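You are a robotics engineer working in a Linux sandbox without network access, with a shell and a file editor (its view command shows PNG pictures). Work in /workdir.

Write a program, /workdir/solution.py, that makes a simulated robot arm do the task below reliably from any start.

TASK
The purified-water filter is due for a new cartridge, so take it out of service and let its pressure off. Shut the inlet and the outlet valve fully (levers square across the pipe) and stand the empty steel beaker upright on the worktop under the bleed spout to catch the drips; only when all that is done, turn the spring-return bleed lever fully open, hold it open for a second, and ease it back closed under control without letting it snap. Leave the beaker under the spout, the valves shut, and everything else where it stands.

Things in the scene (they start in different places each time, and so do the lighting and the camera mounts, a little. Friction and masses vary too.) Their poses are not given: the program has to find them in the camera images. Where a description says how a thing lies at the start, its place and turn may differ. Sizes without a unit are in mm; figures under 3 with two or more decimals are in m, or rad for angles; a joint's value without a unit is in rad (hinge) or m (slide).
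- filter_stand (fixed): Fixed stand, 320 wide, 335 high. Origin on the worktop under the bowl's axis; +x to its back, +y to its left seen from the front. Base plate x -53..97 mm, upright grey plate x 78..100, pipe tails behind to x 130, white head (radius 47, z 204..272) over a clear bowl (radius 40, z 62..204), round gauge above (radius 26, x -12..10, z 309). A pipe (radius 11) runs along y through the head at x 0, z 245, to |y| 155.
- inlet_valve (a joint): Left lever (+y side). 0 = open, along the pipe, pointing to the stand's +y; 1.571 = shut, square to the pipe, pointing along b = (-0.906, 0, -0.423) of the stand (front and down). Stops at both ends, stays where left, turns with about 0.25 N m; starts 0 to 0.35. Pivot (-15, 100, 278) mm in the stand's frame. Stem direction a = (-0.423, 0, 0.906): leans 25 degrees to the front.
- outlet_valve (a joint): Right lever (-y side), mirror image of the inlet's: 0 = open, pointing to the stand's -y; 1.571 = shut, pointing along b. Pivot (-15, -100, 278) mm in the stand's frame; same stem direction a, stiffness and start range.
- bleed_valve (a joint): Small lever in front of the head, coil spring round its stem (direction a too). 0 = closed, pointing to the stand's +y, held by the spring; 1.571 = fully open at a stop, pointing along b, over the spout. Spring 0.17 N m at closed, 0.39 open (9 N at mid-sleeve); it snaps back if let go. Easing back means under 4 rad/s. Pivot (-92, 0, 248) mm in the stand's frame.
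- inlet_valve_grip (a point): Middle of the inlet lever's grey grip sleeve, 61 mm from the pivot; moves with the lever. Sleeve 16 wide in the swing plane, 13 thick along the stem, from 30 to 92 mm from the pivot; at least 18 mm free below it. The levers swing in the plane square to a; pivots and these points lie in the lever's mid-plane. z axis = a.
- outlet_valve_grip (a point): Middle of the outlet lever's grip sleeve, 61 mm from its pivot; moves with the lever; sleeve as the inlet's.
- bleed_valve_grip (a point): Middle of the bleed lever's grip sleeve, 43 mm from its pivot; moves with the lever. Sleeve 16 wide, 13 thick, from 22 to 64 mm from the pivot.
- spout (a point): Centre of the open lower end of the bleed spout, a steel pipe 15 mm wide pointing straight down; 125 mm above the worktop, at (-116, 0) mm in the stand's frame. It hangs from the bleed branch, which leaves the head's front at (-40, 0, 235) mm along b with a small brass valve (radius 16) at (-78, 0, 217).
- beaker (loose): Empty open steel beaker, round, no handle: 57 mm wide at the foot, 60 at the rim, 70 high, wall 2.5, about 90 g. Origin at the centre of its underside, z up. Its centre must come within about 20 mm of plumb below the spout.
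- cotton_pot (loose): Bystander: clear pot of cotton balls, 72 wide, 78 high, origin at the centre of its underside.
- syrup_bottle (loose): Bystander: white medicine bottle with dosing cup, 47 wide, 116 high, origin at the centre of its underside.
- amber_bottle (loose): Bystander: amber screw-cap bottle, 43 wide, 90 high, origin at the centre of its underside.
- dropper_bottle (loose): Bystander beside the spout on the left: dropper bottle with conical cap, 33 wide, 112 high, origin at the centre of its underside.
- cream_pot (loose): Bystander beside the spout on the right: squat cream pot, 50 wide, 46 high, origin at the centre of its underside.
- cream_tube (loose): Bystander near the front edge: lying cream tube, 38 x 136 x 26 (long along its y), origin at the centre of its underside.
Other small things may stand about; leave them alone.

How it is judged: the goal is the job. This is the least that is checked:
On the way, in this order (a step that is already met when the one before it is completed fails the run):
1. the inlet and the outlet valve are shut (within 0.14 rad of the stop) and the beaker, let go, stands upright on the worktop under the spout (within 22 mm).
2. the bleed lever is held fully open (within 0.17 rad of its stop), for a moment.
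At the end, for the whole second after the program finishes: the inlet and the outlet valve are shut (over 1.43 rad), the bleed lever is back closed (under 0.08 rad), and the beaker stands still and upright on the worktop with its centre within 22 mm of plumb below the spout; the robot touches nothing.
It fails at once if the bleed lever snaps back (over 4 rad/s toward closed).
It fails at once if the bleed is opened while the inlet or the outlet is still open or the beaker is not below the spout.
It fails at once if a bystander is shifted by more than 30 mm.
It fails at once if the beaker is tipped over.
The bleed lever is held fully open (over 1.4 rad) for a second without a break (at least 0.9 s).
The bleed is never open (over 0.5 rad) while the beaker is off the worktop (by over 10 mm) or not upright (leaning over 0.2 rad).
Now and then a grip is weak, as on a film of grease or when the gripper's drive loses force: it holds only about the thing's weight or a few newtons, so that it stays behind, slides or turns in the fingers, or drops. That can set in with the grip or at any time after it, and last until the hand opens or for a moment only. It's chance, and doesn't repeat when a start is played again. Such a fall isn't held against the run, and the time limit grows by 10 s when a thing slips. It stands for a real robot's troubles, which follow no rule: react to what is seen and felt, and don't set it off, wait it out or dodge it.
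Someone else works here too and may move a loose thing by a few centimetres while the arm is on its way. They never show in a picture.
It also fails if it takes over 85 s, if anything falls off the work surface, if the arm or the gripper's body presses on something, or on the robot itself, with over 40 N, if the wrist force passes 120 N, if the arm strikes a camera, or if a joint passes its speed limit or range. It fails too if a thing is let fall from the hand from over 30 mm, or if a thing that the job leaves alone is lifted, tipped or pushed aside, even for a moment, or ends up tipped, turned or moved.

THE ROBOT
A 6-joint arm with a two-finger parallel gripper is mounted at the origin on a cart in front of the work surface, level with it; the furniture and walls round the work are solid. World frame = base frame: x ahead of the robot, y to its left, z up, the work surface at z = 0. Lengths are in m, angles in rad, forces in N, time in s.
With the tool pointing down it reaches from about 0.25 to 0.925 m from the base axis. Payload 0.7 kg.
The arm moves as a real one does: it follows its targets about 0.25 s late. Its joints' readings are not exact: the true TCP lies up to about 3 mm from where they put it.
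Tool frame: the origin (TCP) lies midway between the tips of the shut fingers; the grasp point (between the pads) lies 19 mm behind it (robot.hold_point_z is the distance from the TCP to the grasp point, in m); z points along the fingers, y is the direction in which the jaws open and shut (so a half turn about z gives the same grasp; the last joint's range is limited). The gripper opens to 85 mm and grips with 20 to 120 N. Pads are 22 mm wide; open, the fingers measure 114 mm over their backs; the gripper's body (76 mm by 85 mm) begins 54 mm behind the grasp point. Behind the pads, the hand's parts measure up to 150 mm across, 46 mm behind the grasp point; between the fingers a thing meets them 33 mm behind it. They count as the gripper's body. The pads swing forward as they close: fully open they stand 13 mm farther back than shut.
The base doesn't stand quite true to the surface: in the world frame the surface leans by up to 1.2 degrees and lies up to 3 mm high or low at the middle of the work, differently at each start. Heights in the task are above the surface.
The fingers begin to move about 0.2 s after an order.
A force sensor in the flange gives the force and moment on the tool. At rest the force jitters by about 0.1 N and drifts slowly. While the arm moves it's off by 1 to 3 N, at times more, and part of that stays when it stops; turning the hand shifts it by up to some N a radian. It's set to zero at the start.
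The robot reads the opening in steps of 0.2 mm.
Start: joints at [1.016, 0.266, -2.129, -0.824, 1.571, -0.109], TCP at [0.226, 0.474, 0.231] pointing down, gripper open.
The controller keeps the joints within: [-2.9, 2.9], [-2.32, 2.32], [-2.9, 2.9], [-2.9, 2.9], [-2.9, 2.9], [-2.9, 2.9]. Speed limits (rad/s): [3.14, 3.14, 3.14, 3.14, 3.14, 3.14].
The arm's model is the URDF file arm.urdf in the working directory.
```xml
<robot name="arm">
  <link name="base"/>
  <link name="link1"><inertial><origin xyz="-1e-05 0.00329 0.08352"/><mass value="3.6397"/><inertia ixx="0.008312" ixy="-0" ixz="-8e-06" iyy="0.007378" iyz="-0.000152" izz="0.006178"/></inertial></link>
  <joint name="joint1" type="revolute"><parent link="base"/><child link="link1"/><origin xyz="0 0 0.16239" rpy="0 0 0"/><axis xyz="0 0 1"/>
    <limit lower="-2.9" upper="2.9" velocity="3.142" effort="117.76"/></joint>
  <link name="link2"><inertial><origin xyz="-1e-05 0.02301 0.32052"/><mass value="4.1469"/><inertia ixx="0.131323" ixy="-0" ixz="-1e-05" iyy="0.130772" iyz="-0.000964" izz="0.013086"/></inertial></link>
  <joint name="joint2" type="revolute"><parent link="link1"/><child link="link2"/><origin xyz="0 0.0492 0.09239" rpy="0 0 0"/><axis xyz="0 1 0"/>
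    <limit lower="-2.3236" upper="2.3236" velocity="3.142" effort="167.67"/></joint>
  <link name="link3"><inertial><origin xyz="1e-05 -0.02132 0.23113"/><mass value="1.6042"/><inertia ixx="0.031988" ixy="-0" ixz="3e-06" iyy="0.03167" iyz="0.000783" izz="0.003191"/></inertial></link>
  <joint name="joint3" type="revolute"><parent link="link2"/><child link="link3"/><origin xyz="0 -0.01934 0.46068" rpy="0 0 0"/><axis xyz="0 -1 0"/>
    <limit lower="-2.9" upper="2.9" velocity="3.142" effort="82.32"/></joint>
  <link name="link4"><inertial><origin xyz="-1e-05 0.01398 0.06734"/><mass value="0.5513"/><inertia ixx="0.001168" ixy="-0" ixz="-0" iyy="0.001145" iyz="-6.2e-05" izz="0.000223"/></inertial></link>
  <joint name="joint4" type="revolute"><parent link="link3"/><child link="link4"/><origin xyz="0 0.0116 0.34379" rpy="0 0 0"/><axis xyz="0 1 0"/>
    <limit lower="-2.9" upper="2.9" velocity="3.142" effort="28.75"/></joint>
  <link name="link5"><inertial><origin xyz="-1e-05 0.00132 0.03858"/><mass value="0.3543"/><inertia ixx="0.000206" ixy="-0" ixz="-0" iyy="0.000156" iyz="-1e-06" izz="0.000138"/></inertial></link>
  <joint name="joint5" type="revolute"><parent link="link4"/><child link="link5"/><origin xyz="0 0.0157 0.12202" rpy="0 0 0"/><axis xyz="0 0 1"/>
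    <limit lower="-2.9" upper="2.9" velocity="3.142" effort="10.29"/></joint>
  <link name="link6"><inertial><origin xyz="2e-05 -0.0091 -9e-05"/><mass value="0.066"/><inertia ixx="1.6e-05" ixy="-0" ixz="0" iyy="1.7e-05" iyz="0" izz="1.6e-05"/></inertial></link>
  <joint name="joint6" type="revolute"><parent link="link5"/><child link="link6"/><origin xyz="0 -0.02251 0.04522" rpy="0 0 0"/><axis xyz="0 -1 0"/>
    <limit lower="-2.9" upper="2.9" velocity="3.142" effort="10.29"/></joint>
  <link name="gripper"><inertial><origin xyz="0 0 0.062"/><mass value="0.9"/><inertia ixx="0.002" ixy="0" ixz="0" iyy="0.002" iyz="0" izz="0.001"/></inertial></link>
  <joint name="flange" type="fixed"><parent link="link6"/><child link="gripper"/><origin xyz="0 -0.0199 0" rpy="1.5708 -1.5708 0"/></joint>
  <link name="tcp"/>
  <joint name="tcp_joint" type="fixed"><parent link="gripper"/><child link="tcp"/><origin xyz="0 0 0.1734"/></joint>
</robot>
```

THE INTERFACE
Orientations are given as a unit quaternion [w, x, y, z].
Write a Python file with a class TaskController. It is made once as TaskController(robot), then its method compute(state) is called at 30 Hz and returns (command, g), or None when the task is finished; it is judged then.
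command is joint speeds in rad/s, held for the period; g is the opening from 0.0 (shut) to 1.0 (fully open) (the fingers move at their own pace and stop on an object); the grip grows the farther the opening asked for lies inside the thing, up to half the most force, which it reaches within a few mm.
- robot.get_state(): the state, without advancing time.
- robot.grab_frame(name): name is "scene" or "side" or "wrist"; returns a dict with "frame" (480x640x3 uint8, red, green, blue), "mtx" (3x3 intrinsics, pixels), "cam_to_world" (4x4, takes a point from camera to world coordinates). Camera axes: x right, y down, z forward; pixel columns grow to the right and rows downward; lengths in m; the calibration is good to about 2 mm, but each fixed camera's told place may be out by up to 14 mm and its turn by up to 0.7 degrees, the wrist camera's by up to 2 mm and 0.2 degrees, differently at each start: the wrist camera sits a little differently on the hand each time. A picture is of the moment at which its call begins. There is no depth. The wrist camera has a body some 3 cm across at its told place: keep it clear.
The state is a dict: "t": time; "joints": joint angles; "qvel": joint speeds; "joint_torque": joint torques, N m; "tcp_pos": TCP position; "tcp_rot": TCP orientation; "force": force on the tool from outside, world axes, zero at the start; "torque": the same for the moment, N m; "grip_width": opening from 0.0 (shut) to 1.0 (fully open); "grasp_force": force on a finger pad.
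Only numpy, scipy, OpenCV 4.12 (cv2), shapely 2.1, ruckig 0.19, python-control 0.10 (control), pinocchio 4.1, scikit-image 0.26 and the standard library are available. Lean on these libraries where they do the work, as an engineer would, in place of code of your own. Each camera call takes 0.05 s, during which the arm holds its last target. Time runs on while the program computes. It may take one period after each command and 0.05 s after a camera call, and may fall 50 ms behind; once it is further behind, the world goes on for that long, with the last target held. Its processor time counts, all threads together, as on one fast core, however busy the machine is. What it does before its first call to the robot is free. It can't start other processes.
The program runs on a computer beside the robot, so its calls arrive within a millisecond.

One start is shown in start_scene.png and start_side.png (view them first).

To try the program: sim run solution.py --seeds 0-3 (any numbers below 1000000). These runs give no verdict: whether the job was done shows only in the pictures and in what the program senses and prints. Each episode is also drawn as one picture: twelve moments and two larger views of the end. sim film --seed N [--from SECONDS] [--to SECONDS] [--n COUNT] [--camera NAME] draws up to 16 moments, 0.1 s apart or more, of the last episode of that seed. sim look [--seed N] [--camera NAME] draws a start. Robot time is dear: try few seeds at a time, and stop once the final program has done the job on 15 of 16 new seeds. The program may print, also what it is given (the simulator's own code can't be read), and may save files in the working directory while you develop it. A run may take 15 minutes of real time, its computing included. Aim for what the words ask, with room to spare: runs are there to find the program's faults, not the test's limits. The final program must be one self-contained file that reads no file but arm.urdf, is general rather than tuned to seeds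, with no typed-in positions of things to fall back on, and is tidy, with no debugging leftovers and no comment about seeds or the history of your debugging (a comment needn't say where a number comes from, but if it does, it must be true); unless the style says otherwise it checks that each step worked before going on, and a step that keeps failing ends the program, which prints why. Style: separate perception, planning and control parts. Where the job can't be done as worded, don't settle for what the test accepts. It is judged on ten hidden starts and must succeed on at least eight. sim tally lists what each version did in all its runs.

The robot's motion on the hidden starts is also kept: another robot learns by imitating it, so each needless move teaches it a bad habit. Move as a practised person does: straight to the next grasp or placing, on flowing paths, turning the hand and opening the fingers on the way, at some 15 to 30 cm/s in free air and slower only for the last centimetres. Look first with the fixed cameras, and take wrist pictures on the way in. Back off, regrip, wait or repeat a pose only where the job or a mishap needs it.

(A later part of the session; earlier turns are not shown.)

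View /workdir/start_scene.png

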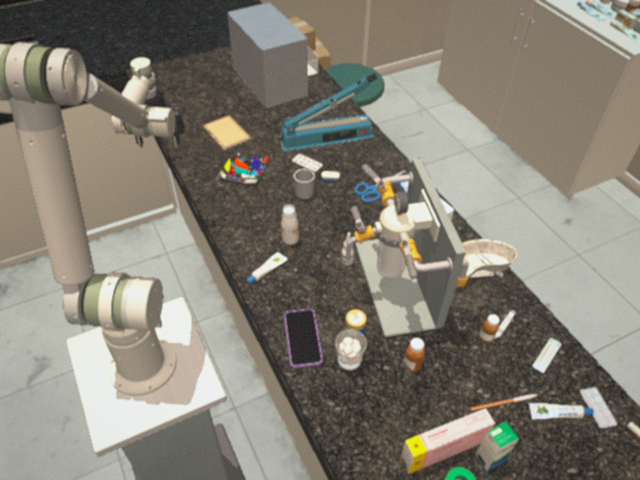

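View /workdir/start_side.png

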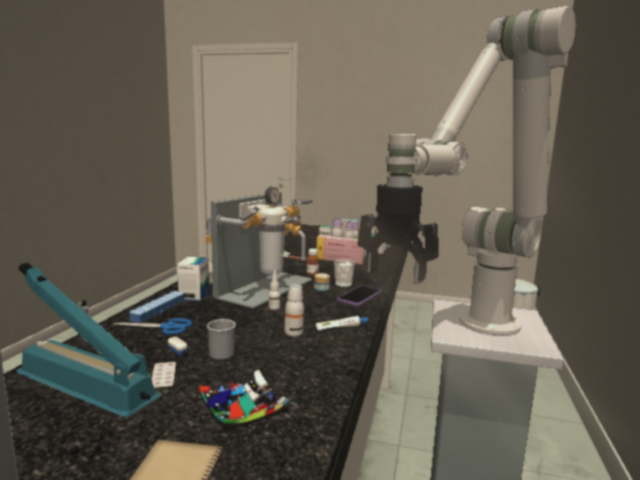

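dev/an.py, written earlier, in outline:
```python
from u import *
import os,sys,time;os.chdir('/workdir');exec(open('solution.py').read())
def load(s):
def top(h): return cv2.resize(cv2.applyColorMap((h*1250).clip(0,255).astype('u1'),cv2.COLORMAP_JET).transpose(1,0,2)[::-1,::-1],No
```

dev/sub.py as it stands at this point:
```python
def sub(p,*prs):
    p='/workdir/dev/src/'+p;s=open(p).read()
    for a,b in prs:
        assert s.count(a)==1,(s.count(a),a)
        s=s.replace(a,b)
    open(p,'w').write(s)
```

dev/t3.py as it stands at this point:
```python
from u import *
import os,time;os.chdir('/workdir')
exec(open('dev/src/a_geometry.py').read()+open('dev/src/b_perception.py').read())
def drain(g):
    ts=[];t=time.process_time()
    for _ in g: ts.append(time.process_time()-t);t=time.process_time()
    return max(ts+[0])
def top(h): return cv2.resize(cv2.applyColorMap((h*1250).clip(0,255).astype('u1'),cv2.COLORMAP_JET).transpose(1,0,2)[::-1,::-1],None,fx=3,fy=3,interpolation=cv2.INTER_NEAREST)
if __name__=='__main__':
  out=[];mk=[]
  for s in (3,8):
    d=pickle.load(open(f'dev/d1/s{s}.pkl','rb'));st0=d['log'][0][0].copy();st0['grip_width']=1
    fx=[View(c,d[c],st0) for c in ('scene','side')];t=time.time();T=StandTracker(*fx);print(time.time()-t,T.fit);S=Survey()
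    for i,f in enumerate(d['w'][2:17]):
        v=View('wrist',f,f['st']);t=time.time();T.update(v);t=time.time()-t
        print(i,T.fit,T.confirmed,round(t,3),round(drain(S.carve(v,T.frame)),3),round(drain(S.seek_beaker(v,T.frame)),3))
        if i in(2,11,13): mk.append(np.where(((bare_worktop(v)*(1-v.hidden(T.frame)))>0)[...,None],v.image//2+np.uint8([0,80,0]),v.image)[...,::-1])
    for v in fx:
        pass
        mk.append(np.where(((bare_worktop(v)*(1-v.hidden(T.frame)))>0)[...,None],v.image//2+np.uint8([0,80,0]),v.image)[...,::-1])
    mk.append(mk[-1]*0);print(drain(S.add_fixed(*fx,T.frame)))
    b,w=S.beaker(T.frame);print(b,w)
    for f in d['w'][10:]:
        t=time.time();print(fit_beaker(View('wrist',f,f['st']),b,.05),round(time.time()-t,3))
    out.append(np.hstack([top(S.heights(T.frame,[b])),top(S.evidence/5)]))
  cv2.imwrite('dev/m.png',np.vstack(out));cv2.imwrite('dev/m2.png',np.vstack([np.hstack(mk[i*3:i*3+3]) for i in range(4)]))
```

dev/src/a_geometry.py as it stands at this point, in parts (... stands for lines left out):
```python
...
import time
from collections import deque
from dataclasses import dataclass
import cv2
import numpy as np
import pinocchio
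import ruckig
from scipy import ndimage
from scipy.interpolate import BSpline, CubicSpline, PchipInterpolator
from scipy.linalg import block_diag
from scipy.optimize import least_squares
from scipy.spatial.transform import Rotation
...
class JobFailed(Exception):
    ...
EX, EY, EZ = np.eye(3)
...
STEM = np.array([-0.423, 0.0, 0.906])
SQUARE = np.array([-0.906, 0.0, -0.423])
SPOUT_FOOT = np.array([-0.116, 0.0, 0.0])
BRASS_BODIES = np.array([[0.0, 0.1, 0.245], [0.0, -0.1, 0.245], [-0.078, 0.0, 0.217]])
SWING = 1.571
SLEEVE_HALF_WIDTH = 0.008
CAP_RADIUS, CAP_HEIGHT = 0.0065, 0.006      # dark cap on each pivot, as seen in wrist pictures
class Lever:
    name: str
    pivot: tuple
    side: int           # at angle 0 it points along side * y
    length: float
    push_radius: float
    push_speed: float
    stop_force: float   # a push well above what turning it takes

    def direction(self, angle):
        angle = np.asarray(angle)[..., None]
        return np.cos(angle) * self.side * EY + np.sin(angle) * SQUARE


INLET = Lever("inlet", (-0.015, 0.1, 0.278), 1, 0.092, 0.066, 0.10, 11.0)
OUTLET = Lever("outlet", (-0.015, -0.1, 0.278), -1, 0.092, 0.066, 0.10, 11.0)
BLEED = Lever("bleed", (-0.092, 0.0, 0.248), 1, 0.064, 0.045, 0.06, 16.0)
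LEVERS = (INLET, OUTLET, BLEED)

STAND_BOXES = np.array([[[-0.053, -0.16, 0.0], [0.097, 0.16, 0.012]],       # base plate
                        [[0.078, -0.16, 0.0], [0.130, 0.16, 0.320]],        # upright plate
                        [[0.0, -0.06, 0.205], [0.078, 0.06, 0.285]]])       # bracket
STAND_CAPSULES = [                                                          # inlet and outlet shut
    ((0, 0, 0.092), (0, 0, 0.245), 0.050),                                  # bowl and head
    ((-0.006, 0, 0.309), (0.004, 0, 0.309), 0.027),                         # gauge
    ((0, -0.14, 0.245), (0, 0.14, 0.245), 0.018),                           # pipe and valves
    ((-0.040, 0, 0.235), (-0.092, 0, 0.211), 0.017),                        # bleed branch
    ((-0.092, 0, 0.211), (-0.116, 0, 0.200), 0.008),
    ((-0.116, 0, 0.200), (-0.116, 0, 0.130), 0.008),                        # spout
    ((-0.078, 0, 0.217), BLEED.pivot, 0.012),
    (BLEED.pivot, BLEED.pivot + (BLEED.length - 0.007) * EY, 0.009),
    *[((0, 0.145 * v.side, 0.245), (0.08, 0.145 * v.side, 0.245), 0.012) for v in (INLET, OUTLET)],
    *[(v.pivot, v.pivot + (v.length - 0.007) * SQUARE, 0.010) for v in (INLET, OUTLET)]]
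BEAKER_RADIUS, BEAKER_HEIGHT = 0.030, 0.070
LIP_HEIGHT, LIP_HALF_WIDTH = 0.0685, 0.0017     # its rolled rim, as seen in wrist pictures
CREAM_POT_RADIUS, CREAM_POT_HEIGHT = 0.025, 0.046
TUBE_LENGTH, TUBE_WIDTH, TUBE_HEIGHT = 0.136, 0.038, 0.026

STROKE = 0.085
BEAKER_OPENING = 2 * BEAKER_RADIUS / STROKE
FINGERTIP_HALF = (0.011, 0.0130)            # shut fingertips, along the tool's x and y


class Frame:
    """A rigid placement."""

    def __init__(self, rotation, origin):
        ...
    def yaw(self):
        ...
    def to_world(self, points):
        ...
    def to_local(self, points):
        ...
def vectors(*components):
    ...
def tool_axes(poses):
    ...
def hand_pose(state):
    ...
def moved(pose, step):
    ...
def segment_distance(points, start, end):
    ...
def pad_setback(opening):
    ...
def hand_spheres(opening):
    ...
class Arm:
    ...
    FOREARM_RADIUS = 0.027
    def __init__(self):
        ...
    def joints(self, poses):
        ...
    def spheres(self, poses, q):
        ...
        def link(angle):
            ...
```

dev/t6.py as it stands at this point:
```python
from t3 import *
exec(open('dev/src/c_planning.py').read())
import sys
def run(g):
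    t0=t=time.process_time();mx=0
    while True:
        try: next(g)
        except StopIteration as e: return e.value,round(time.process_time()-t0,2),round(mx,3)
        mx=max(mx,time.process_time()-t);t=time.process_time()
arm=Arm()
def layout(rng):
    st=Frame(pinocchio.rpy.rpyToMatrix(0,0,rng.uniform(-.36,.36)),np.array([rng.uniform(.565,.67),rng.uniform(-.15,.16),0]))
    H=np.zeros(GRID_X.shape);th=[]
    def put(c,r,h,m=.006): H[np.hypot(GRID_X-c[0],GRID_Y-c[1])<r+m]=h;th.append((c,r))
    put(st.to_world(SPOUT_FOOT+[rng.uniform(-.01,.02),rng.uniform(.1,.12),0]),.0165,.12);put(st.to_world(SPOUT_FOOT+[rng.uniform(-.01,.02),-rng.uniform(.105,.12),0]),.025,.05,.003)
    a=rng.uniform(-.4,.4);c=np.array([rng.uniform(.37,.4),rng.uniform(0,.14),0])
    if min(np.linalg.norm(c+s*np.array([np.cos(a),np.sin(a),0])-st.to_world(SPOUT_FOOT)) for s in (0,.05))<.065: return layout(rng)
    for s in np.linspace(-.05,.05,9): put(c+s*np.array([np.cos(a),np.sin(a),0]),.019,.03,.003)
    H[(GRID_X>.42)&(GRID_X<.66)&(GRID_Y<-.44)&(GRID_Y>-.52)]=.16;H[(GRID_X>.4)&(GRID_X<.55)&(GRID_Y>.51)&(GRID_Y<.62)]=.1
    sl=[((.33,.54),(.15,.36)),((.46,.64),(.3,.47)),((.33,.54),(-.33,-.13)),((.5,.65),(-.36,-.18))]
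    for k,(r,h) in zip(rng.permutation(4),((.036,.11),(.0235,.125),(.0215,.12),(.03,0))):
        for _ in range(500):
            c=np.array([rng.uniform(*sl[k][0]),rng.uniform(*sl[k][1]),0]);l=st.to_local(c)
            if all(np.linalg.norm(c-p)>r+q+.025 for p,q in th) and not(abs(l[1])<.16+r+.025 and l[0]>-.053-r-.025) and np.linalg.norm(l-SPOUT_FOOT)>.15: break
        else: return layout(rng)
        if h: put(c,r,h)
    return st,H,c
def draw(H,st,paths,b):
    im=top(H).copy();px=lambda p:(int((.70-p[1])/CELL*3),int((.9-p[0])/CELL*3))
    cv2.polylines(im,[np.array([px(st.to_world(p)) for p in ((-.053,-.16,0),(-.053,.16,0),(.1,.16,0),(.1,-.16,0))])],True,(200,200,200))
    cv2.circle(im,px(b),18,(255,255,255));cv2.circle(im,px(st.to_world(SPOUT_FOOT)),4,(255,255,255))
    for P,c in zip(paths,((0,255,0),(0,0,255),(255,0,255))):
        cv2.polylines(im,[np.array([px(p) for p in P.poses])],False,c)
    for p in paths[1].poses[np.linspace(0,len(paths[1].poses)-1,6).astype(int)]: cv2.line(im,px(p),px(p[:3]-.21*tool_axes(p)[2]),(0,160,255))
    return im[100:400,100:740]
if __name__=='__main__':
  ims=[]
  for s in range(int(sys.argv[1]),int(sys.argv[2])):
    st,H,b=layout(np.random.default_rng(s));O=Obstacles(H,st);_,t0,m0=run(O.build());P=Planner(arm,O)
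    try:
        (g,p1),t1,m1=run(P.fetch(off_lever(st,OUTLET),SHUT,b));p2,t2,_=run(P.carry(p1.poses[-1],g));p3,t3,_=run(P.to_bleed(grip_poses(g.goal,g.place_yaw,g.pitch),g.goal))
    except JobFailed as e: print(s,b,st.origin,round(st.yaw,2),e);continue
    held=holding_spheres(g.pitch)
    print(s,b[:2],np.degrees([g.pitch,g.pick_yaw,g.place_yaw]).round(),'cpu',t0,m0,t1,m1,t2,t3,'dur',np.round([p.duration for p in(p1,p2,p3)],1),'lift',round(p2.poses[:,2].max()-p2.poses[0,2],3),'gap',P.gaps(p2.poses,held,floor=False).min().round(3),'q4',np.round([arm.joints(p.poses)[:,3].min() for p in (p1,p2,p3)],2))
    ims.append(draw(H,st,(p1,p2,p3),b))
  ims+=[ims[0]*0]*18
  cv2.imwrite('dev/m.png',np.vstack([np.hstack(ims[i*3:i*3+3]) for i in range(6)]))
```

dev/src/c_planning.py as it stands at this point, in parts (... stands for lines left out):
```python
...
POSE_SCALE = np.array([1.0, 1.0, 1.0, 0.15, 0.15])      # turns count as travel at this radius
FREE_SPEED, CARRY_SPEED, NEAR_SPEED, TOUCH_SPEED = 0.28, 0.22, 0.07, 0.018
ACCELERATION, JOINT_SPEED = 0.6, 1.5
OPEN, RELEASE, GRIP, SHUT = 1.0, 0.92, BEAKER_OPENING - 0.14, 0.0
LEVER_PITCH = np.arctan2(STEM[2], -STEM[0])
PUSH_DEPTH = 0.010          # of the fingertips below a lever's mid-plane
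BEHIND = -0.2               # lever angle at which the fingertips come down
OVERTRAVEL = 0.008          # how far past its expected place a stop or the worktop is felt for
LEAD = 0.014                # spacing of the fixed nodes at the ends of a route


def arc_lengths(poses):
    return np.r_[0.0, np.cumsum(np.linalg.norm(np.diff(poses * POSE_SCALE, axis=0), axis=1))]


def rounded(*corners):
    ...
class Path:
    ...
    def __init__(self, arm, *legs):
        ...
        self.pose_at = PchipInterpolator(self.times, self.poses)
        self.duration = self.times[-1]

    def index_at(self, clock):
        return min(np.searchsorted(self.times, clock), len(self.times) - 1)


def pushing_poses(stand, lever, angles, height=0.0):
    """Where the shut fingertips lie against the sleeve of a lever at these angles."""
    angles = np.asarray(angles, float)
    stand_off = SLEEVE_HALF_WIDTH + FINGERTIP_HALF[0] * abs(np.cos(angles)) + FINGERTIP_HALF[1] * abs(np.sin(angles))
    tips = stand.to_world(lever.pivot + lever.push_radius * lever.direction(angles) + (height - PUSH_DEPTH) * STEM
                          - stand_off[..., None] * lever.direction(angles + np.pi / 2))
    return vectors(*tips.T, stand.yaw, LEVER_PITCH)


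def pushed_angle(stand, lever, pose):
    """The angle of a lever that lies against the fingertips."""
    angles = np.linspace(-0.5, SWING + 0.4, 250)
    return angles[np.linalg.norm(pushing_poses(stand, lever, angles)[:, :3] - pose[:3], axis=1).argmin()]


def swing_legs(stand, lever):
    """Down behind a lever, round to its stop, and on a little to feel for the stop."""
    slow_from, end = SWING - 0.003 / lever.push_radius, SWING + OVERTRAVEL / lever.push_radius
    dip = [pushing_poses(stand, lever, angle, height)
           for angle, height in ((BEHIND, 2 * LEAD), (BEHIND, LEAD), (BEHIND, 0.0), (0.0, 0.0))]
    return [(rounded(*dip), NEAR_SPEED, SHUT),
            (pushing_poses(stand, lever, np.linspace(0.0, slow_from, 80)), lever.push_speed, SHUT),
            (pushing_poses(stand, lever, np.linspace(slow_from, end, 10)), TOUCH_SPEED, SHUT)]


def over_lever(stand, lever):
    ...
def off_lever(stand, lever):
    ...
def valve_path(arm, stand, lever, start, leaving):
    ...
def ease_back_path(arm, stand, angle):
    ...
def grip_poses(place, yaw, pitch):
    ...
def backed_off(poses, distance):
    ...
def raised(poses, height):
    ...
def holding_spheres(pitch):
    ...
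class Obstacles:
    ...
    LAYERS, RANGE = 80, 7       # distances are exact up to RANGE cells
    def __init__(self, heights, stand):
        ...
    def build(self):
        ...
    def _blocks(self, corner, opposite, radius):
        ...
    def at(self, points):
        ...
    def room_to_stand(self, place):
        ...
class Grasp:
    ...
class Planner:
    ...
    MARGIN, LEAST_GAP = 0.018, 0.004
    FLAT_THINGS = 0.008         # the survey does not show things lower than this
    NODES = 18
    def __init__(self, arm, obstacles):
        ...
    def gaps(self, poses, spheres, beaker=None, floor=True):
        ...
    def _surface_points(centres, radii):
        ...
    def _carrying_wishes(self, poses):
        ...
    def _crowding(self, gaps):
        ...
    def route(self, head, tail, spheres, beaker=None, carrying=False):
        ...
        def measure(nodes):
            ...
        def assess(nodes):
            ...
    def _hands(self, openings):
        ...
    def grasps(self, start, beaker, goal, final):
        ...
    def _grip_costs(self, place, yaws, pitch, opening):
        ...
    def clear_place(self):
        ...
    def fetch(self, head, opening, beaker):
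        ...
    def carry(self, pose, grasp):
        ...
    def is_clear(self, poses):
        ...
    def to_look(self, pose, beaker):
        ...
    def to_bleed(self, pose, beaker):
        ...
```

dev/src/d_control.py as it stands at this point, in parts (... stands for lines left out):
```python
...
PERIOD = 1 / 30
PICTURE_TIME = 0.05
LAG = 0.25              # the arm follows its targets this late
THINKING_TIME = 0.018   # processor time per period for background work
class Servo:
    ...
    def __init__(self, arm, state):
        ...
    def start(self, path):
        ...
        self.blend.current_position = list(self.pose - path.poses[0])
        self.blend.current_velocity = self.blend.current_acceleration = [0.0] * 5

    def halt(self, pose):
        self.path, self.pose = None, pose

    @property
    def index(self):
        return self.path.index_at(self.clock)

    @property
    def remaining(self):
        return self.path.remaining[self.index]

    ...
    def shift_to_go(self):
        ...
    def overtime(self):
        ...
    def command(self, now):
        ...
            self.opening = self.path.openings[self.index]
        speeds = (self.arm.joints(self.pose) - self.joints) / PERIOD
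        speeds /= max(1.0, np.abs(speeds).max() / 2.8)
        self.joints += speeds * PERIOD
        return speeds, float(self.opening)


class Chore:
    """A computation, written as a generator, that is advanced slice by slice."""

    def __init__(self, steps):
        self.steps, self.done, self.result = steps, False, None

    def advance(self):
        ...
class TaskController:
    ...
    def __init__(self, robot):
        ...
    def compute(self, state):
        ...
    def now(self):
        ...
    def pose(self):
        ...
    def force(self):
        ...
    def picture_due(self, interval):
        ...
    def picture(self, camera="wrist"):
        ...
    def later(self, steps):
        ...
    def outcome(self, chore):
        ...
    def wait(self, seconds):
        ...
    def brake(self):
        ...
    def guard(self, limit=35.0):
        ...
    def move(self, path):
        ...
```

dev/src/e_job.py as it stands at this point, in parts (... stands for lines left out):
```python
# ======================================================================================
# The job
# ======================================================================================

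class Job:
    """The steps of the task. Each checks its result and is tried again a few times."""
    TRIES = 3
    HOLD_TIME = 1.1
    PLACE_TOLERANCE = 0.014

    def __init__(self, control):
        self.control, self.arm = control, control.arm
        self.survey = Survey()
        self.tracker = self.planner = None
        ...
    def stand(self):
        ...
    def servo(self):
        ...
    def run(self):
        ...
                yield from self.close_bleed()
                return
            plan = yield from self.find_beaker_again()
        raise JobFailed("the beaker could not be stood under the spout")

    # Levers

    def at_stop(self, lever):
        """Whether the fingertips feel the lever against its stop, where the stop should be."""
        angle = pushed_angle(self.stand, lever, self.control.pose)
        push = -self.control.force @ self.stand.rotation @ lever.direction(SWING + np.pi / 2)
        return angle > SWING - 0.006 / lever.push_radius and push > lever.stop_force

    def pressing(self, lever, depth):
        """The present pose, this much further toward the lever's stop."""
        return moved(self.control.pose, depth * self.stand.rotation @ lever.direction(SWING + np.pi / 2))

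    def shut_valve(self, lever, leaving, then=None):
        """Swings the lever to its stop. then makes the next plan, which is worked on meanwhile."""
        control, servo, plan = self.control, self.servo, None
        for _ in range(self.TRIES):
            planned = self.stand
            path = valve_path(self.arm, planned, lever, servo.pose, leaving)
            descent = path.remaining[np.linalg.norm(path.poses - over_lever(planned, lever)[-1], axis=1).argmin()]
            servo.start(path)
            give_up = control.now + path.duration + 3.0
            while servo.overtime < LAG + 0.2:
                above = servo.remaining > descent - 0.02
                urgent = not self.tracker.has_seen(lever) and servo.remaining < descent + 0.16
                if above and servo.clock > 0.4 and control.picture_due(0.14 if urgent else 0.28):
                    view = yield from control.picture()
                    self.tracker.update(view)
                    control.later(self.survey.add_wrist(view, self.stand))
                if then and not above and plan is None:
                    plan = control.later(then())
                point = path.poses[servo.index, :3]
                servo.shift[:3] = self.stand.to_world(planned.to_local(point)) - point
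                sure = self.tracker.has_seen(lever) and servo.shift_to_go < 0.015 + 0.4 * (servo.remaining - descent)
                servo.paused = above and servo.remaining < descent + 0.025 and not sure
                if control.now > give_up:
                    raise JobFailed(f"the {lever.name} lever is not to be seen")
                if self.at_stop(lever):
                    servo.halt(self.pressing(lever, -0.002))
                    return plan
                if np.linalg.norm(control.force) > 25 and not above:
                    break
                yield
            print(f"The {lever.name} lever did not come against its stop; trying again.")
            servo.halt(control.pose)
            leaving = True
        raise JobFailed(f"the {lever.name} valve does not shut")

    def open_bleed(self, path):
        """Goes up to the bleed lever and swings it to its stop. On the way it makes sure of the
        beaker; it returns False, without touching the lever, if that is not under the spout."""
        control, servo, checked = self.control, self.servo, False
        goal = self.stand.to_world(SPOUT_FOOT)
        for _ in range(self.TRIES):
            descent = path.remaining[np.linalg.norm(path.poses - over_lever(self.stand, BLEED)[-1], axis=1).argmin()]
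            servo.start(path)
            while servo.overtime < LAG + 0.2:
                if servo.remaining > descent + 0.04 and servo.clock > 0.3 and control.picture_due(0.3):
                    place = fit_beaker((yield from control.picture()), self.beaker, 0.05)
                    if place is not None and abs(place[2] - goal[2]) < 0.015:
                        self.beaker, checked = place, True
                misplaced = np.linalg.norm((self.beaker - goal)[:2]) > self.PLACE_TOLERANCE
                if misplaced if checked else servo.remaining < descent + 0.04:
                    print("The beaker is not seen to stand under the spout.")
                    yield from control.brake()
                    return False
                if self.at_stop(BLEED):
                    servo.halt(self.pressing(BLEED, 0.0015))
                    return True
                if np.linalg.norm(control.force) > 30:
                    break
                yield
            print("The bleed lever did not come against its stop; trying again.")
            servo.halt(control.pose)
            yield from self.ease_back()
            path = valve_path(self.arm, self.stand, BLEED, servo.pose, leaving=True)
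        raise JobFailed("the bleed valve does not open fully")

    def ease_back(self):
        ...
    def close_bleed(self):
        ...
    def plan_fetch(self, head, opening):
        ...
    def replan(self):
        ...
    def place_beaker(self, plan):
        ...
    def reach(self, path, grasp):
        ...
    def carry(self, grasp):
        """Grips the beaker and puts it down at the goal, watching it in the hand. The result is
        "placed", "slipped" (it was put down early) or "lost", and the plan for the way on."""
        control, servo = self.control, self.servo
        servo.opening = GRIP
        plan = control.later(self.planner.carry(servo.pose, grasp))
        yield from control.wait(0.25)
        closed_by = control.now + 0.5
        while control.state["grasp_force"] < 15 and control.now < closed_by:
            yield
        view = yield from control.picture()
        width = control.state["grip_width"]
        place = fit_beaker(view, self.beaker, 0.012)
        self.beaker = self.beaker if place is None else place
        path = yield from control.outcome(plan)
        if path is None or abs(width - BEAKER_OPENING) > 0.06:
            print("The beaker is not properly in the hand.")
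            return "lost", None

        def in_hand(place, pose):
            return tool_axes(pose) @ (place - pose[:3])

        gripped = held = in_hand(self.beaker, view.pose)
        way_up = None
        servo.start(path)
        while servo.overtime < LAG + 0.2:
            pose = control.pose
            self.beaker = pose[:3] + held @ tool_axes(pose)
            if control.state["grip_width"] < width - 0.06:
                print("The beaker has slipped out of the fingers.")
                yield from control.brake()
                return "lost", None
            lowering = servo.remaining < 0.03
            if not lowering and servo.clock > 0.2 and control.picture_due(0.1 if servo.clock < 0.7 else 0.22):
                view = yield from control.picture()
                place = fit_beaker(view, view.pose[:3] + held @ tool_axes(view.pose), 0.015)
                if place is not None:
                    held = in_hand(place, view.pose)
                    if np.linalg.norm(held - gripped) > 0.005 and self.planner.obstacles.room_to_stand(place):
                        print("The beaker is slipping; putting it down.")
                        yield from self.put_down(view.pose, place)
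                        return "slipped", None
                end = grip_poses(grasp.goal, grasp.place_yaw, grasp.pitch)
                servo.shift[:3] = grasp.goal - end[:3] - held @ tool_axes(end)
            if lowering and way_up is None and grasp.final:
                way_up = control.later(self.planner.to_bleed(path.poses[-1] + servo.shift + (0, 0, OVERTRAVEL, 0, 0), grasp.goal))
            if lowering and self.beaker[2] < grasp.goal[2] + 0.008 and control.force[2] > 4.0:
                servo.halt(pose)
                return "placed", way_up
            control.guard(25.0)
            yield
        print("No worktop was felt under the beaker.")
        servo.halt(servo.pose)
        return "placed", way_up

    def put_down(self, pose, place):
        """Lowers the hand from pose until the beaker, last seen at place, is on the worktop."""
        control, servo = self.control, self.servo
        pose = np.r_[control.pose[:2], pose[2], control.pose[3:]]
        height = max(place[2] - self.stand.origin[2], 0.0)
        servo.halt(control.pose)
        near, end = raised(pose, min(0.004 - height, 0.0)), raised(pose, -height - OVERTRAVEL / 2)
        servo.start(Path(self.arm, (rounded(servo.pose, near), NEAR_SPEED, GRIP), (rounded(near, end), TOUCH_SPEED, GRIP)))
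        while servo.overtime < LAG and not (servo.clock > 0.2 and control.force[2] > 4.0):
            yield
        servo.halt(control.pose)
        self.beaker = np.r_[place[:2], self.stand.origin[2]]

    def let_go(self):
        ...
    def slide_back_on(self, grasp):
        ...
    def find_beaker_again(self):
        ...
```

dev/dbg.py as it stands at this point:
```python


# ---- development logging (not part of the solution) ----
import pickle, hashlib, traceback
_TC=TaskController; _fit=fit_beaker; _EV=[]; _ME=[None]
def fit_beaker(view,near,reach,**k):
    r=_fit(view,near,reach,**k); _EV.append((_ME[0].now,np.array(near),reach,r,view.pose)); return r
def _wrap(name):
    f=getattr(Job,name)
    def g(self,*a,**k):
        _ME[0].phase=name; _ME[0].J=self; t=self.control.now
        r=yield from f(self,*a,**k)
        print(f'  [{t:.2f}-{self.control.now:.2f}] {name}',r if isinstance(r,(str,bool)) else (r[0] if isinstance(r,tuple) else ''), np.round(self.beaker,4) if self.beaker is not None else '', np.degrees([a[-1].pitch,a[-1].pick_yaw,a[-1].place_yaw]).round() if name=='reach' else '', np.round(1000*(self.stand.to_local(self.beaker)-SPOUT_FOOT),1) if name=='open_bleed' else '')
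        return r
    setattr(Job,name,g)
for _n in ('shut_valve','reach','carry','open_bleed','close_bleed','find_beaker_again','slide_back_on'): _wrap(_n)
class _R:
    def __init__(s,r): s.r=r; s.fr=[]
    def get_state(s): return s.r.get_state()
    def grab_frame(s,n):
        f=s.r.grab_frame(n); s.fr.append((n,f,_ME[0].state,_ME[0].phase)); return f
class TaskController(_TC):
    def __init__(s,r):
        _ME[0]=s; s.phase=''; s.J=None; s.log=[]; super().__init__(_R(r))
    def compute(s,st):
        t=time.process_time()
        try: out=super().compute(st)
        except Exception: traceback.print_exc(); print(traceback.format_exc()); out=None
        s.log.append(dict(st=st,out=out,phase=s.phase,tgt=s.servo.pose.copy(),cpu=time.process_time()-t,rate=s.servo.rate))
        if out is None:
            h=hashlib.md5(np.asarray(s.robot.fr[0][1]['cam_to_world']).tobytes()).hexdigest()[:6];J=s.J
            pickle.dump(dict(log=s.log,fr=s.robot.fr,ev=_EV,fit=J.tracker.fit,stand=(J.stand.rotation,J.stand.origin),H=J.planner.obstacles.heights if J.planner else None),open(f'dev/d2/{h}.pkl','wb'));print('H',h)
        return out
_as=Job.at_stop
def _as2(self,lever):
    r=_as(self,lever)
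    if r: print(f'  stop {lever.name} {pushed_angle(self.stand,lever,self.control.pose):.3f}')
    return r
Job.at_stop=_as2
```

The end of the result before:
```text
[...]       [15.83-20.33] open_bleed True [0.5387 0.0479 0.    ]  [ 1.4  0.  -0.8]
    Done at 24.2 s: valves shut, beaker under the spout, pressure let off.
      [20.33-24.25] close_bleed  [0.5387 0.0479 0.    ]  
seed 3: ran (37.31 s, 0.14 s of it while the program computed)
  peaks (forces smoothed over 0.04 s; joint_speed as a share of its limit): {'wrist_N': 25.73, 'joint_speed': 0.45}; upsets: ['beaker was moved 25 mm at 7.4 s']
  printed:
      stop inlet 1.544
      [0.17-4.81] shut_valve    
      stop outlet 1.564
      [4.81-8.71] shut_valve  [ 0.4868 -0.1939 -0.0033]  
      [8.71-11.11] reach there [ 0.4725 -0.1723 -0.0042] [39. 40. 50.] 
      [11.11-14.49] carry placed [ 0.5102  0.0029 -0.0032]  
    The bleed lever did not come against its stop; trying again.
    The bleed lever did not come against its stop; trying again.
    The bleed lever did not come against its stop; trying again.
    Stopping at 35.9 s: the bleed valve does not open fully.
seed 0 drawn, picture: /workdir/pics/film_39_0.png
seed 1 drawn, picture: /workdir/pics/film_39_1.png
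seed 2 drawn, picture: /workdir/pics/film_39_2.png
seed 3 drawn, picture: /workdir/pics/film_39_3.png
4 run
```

```bash
cd /workdir/dev; cat > t9.py <<'E'
from an import *
for s in sys.argv[1:]:
    d=load(s);S=d['S'];print(s);last=0
    for l in d['log'][::2]:
        p=hand_pose(l['st']);
        if l['phase'] in('open_bleed','close_bleed') and p[2]>.2 and abs(p[4]-LEVER_PITCH)<.03 and (a:=pushed_angle(S,BLEED,p))>1.2:
            t=l['st']['t']
            if last and t-last>1: break
            last=t
            print(round(t,2),round(a,3),round(pushed_angle(S,BLEED,l['tgt']),3),(np.array([EY,SQUARE,STEM])@S.rotation.T@l['st']['force']).round(1),round(l['st']['grasp_force'],1),round(l['st']['grip_width'],3))
E
python3 t9.py 0 1 2; python3 - <<'E'
from an import *
for s in range(4): print([(round(l['st']['t'],2),round(float(l['rate']),2)) for l in load(s)['log'] if l['rate']<1][::3])
E
```

```text
0
18.43 1.266 1.544 [  1.2 -12.3   2.5] 3.5 -0.0
18.5 1.326 1.574 [  1.5 -12.1   2. ] 3.5 -0.0
18.57 1.366 1.594 [  2.9 -12.2   2.4] 3.5 -0.0
18.63 1.405 1.624 [  3.2 -11.3   0.8] 3.5 -0.0
18.7 1.425 1.653 [  2.9 -11.7   1.1] 3.5 -0.0
18.77 1.455 1.683 [  3.4 -11.1   1.6] 3.5 -0.0
18.83 1.475 1.713 [  4.5 -11.2   1.7] 3.5 -0.0
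18.9 1.495 1.733 [  3.3 -11.8   1. ] 3.6 -0.0
18.97 1.524 1.753 [  3.8 -11.4   1.2] 3.6 -0.0
19.03 1.544 1.753 [  3.8 -11.4   1.3] 3.7 -0.0
19.1 1.544 1.753 [  7.1 -13.4   1. ] 5.3 -0.0
19.17 1.554 1.753 [  9.5 -14.5   0.7] 6.3 -0.0
19.23 1.554 1.753 [ 11.  -14.7   1.1] 6.7 -0.0
19.3 1.554 1.753 [ 11.  -14.5   0.8] 7.0 -0.0
19.37 1.554 1.753 [ 11.1 -14.5   0.6] 7.1 -0.0
19.43 1.554 1.753 [ 11.6 -15.    0.8] 7.2 -0.0
19.5 1.554 1.524 [ 11.4 -14.8   0.6] 7.2 -0.0
19.57 1.554 1.475 [ 10.9 -14.6   0.3] 7.1 -0.0
19.63 1.544 1.425 [  9.2 -12.7  -0.3] 5.9 -0.0
19.7 1.534 1.366 [  2.6 -10.6   2.2] 3.3 -0.0
19.77 1.505 1.316 [ 2.4 -8.8  5.6] 3.2 -0.0
19.83 1.455 1.256 [ 1.9 -7.5  5.4] 3.1 -0.0
19.9 1.405 1.197 [ 2.  -5.6  7.4] 3.1 -0.0
19.97 1.366 1.147 [ 1.7 -5.5  7.9] 3.2 -0.0
20.03 1.316 1.088 [ 2.8 -4.   7.3] 3.2 -0.0
20.1 1.266 1.028 [ 2.8 -3.2  7. ] 3.2 -0.0
20.17 1.217 0.969 [ 3.4 -2.3  6.8] 3.3 -0.0
1
18.78 1.227 1.524 [ 3.5 -2.3  3.3] 3.3 -0.0
18.85 1.296 1.544 [ 4.4 -4.   3.6] 3.3 -0.0
18.92 1.346 1.564 [ 3.5 -3.1  4. ] 3.3 -0.0
18.98 1.386 1.594 [ 4.4 -2.5  4. ] 3.3 -0.0
19.05 1.425 1.624 [ 4.9 -2.2  3.3] 3.3 -0.0
19.12 1.455 1.653 [ 4.5 -1.8  3.4] 3.3 -0.0
19.18 1.475 1.683 [ 4.5 -1.7  4.2] 3.3 -0.0
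19.25 1.495 1.713 [ 5.2 -3.   4. ] 3.4 -0.0
19.32 1.515 1.733 [ 5.8 -2.6  3. ] 3.4 -0.0
19.38 1.544 1.753 [ 6.1 -2.5  2.8] 3.4 -0.0
19.45 1.554 1.753 [ 5.2 -2.3  3.2] 3.4 -0.0
19.52 1.584 1.753 [ 5.8 -2.   3.3] 3.5 -0.0
19.58 1.604 1.753 [ 6.  -2.4  2.8] 3.6 -0.0
19.65 1.604 1.753 [ 7.5 -3.   2.1] 4.1 -0.0
19.72 1.614 1.753 [ 8.3 -3.   1.4] 4.5 -0.0
19.78 1.614 1.753 [ 8.4 -3.7  0.5] 4.7 -0.0
19.85 1.614 1.753 [ 8.8 -3.9 -0.1] 4.9 -0.0
19.92 1.614 1.574 [ 8.9 -4.1 -0.2] 4.9 -0.0
19.98 1.614 1.524 [ 9.2 -4.  -0.3] 4.9 -0.0
20.05 1.614 1.475 [ 9.  -3.8 -0.4] 4.9 -0.0
20.12 1.604 1.415 [5.9 0.5 4.6] 3.5 -0.0
20.18 1.564 1.366 [5.6 4.2 8.9] 3.5 -0.0
20.25 1.524 1.306 [6.3 6.6 8.6] 3.6 -0.0
20.32 1.475 1.247 [6.4 8.9 7.5] 3.6 -0.0
20.38 1.435 1.197 [7.6 8.4 6.6] 3.6 -0.0
20.45 1.386 1.137 [7.8 9.8 3.5] 3.6 -0.0
20.52 1.336 1.078 [ 7.9 10.   3.5] 3.5 -0.0
20.58 1.286 1.018 [6.8 9.3 1. ] 3.5 -0.0
20.65 1.237 0.959 [ 7.4  8.8 -0. ] 3.4 -0.0
2
19.5 1.217 1.534 [ 3.4 -8.3 -0.4] 3.5 -0.0
19.57 1.276 1.554 [ 4.1 -7.   0.4] 3.6 -0.0
19.63 1.336 1.574 [ 3.9 -7.3  1. ] 3.6 -0.0
19.7 1.376 1.604 [ 4.4 -6.8  0.8] 3.5 -0.0
19.77 1.415 1.634 [ 5.3 -7.7  0.7] 3.5 -0.0
19.83 1.435 1.663 [ 5.2 -6.8  0.5] 3.6 -0.0
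19.9 1.465 1.683 [ 6.2 -6.   0.5] 3.6 -0.0
19.97 1.485 1.713 [ 6.6 -6.2 -0.3] 3.6 -0.0
20.03 1.505 1.733 [ 6.4 -6.5  0.9] 3.7 -0.0
20.1 1.524 1.753 [ 6.7 -6.2 -0.2] 4.0 -0.0
20.17 1.534 1.753 [11.4 -9.6 -3.2] 6.4 -0.0
20.23 1.534 1.753 [ 15.3 -11.4  -5.4] 7.7 -0.0
20.3 1.534 1.753 [ 16.  -12.1  -6.1] 8.4 -0.0
20.37 1.534 1.554 [ 17.  -12.5  -7. ] 8.9 -0.0
20.43 1.534 1.554 [ 17.  -12.7  -7.5] 8.9 -0.0
20.5 1.534 1.554 [ 17.1 -11.9  -8.2] 8.8 -0.0
20.57 1.534 1.554 [ 16.3 -11.2  -9. ] 8.7 -0.0
20.63 1.534 1.554 [ 13.  -10.4  -7.3] 6.6 -0.0
20.7 1.534 1.554 [12.  -9.9 -7.6] 6.2 -0.0
20.77 1.534 1.554 [11.  -9.4 -7.2] 5.9 -0.0
20.83 1.534 1.554 [10.3 -8.3 -6.5] 5.6 -0.0
20.9 1.534 1.554 [ 9.7 -8.5 -6.2] 5.5 -0.0
20.97 1.534 1.554 [ 9.5 -8.  -5.8] 5.4 -0.0
21.03 1.534 1.554 [ 9.9 -7.7 -6.2] 5.3 -0.0
21.1 1.534 1.554 [10.1 -8.  -6.1] 5.3 -0.0
21.17 1.524 1.554 [ 9.7 -7.8 -5.6] 5.3 -0.0
21.23 1.524 1.554 [10.  -7.6 -6. ] 5.3 -0.0
21.3 1.524 1.554 [10.  -7.4 -5.9] 5.3 -0.0
21.37 1.534 1.554 [ 9.7 -7.3 -6.1] 5.3 -0.0
21.43 1.534 1.554 [ 9.9 -7.7 -6. ] 5.3 -0.0
21.5 1.534 1.534 [10.  -7.8 -6. ] 5.3 -0.0
21.57 1.524 1.475 [ 9.8 -7.7 -6.1] 5.3 -0.0
21.63 1.524 1.425 [ 8.6 -6.4 -5.8] 4.8 -0.0
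21.7 1.524 1.366 [ 5.3 -4.  -1.1] 3.5 -0.0
21.77 1.495 1.316 [ 5.2 -0.2  5.9] 3.6 -0.0
21.83 1.455 1.256 [4.4 0.3 6.2] 3.6 -0.0
21.9 1.415 1.197 [4.4 1.2 7.7] 3.6 -0.0
21.97 1.366 1.147 [4.7 2.9 8.2] 3.6 -0.0
22.03 1.316 1.088 [5.7 3.1 7.2] 3.6 -0.0
22.1 1.266 1.028 [6.6 3.7 6.9] 3.6 -0.0
22.17 1.217 0.969 [7.4 4.7 6.7] 3.6 -0.0
[(2.48, 0.9), (2.58, 0.95)]
[(10.8, 0.9), (10.9, 0.62), (11.05, 0.86)]
[(10.75, 0.9), (10.85, 0.62), (11.0, 0.86)]
[]
```

```bash
cd /workdir/dev; python3 - <<'E'
from sub import sub
sub('a_geometry.py',("FINGERTIP_HALF = (0.011, 0.0130)            # shut fingertips, along the tool's x and y","FINGERTIP_CORNER, FINGERTIP_ROUNDING = (0.008, 0.010), 0.003     # of the shut fingertips, along tool x and y"),
("    stop_force: float   # a push well above what turning it takes\n",""),
("(-0.015, 0.1, 0.278), 1, 0.092, 0.066, 0.10, 11.0","(-0.015, 0.1, 0.278), 1, 0.092, 0.066, 0.10"),
("(-0.015, -0.1, 0.278), -1, 0.092, 0.066, 0.10, 11.0","(-0.015, -0.1, 0.278), -1, 0.092, 0.066, 0.10"),
("0.045, 0.06, 16.0","0.046, 0.06"))
s=open('src/c_planning.py').read();a=s.index("def pushing_poses");b=s.index("def pushed_angle")
sub('c_planning.py',(s[a:b],'''def pushing_poses(stand, lever, angles, height=0.0):
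    """Where the shut fingertips lie against a lever at these angles. Their leading corner stays
    on one spot of the sleeve, so that it rolls there and does not rub."""
    angles = np.asarray(angles, float)
    corner = (lever.pivot + lever.push_radius * lever.direction(angles) + (height - PUSH_DEPTH) * STEM
              - (SLEEVE_HALF_WIDTH + FINGERTIP_ROUNDING) * lever.direction(angles + np.pi / 2))
    tips = stand.to_world(corner - FINGERTIP_CORNER[0] * SQUARE + FINGERTIP_CORNER[1] * lever.side * EY)
    return vectors(*tips.T, stand.yaw, LEVER_PITCH)


'''),
("np.linspace(-0.5, SWING + 0.4, 250)","np.linspace(-0.5, SWING + 0.5, 260)"),
("OVERTRAVEL = 0.008          # how far past its expected place a stop or the worktop is felt for\n","OVERTRAVEL = 0.009          # how far below its expected height the worktop is felt for\nOVERSWING = 0.020           # the same for a lever's stop; the arm gives way under the push\n"),
("SWING - 0.003 / lever.push_radius, SWING + OVERTRAVEL / lever.push_radius","SWING + 0.002 / lever.push_radius, SWING + OVERSWING / lever.push_radius"),
("np.linspace(slow_from, end, 10)), TOUCH_SPEED","np.linspace(slow_from, end, 10)), 1.4 * TOUCH_SPEED"))
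sub('d_control.py',('''class Chore:''','''class Touch:
    """Feels for a rise of the force against a direction of travel. The sensor's offset wanders, so
    the rise is counted from the force felt shortly before contact is expected."""

    def __init__(self, direction, rise):
        self.direction, self.rise, self.before = direction, rise, deque(maxlen=5)

    def felt(self, force, expected):
        push = -force @ self.direction
        if not expected or not self.before:
            self.before.append(push)
        return expected and push > np.mean(self.before) + self.rise


class Chore:'''),
('''    @property
    def index(self):''','''    def hold(self):
        """Stops with the target that the arm is answering to now, which keeps up its push."""
        self.halt(self.path.pose_at(min(self.clock - 0.8 * LAG, self.path.duration)) + self.blend.current_position)

    @property
    def index(self):'''))
s=open('src/e_job.py').read();a=s.index("    def at_stop");b=s.index("    def shut_valve")
sub('e_job.py',(s[a:b],'''    def stop_touch(self, lever):
        return Touch(self.stand.rotation @ lever.direction(SWING + np.pi / 2), 5.0)

    def at_stop(self, lever, touch):
        """Whether the fingertips feel the lever against its stop, where the stop should be."""
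        angle = pushed_angle(self.stand, lever, self.control.pose)
        return touch.felt(self.control.force, angle > SWING - 0.006 / lever.push_radius)

'''),
('''                if self.at_stop(lever):
                    servo.halt(self.pressing(lever, -0.002))''','''                if self.at_stop(lever, touch):
                    servo.halt(moved(control.pose, -0.002 * touch.direction))'''),
("            give_up = control.now + path.duration + 3.0\n","            touch, give_up = self.stop_touch(lever), control.now + path.duration + 3.0\n"),
('''                if self.at_stop(BLEED):
                    servo.halt(self.pressing(BLEED, 0.0015))''','''                if self.at_stop(BLEED, touch):
                    servo.hold()'''),
('''axis=1).argmin()]
            servo.start(path)
            while servo.overtime < LAG + 0.2:
                if servo.remaining > descent''','''axis=1).argmin()]
            servo.start(path)
            touch = self.stop_touch(BLEED)
            while servo.overtime < LAG + 0.2:
                if servo.remaining > descent'''),
("HOLD_TIME = 1.1","HOLD_TIME = 0.9"),
("        way_up = None\n        servo.start(path)","        touch, way_up = Touch(-EZ, 3.5), None\n        servo.start(path)"),
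("if lowering and self.beaker[2] < grasp.goal[2] + 0.008 and control.force[2] > 4.0:","if touch.felt(control.force, lowering and self.beaker[2] < grasp.goal[2] + 0.006):"),
("        while servo.overtime < LAG and not (servo.clock > 0.2 and control.force[2] > 4.0):","        touch = Touch(-EZ, 3.5)\n        while servo.overtime < LAG and not touch.felt(control.force, servo.clock > LAG):"),
)
E
sed -i 's/_as2(self,lever)/_as2(self,lever,t)/;s/_as(self,lever)/_as(self,lever,t)/' dbg.py
python3 an.py 1 | head -12;python3 an.py 2 | head -12
```

View /workdir/dev/m2.png

```text
10.02 None None
10.27 None None
10.52 None None
10.77 None None
11.02 [ 0.53    0.2632 -0.0017] [-75.7 -29.2  75.1]
11.27 [ 0.5299  0.2631 -0.0015] [-54.6  -7.2  63.1]
11.52 [ 0.5298  0.263  -0.0016] [-44.5   0.7  46.5]
12.3 [ 0.5319  0.2643 -0.0014] [-41.5  -1.5  17.5]
12.55 [ 0.532   0.2642 -0.0016] [-41.5  -1.6  17.7]
12.7 [0.5324 0.2645 0.0024] [-41.4  -1.6  17.6]
12.85 [0.5319 0.2636 0.012 ] [-41.4  -1.6  17.6]
13.0 [0.5299 0.257  0.0219] [-41.4  -1.6  17.5]
9.97 None None
10.22 None None
10.47 None None
10.72 [0.6248 0.2912 0.0031] [-85.3 -82.5 111.5]
10.97 [0.6242 0.2913 0.0034] [-61.3 -36.2  90.5]
11.22 [0.6245 0.2909 0.0028] [-50.1 -10.9  73.1]
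11.47 [0.6245 0.2905 0.0024] [-45.2   0.2  49.7]
12.22 [0.6252 0.2908 0.0026] [-41.9  -0.   17.2]
12.47 [0.6252 0.2909 0.0026] [-41.9  -0.1  17.2]
12.62 [0.6257 0.2909 0.006 ] [-41.9  -0.   17.3]
12.77 [0.6251 0.2904 0.0157] [-41.9  -0.   17.2]
12.92 [0.6214 0.2875 0.0283] [-41.8  -0.1  17. ]
```

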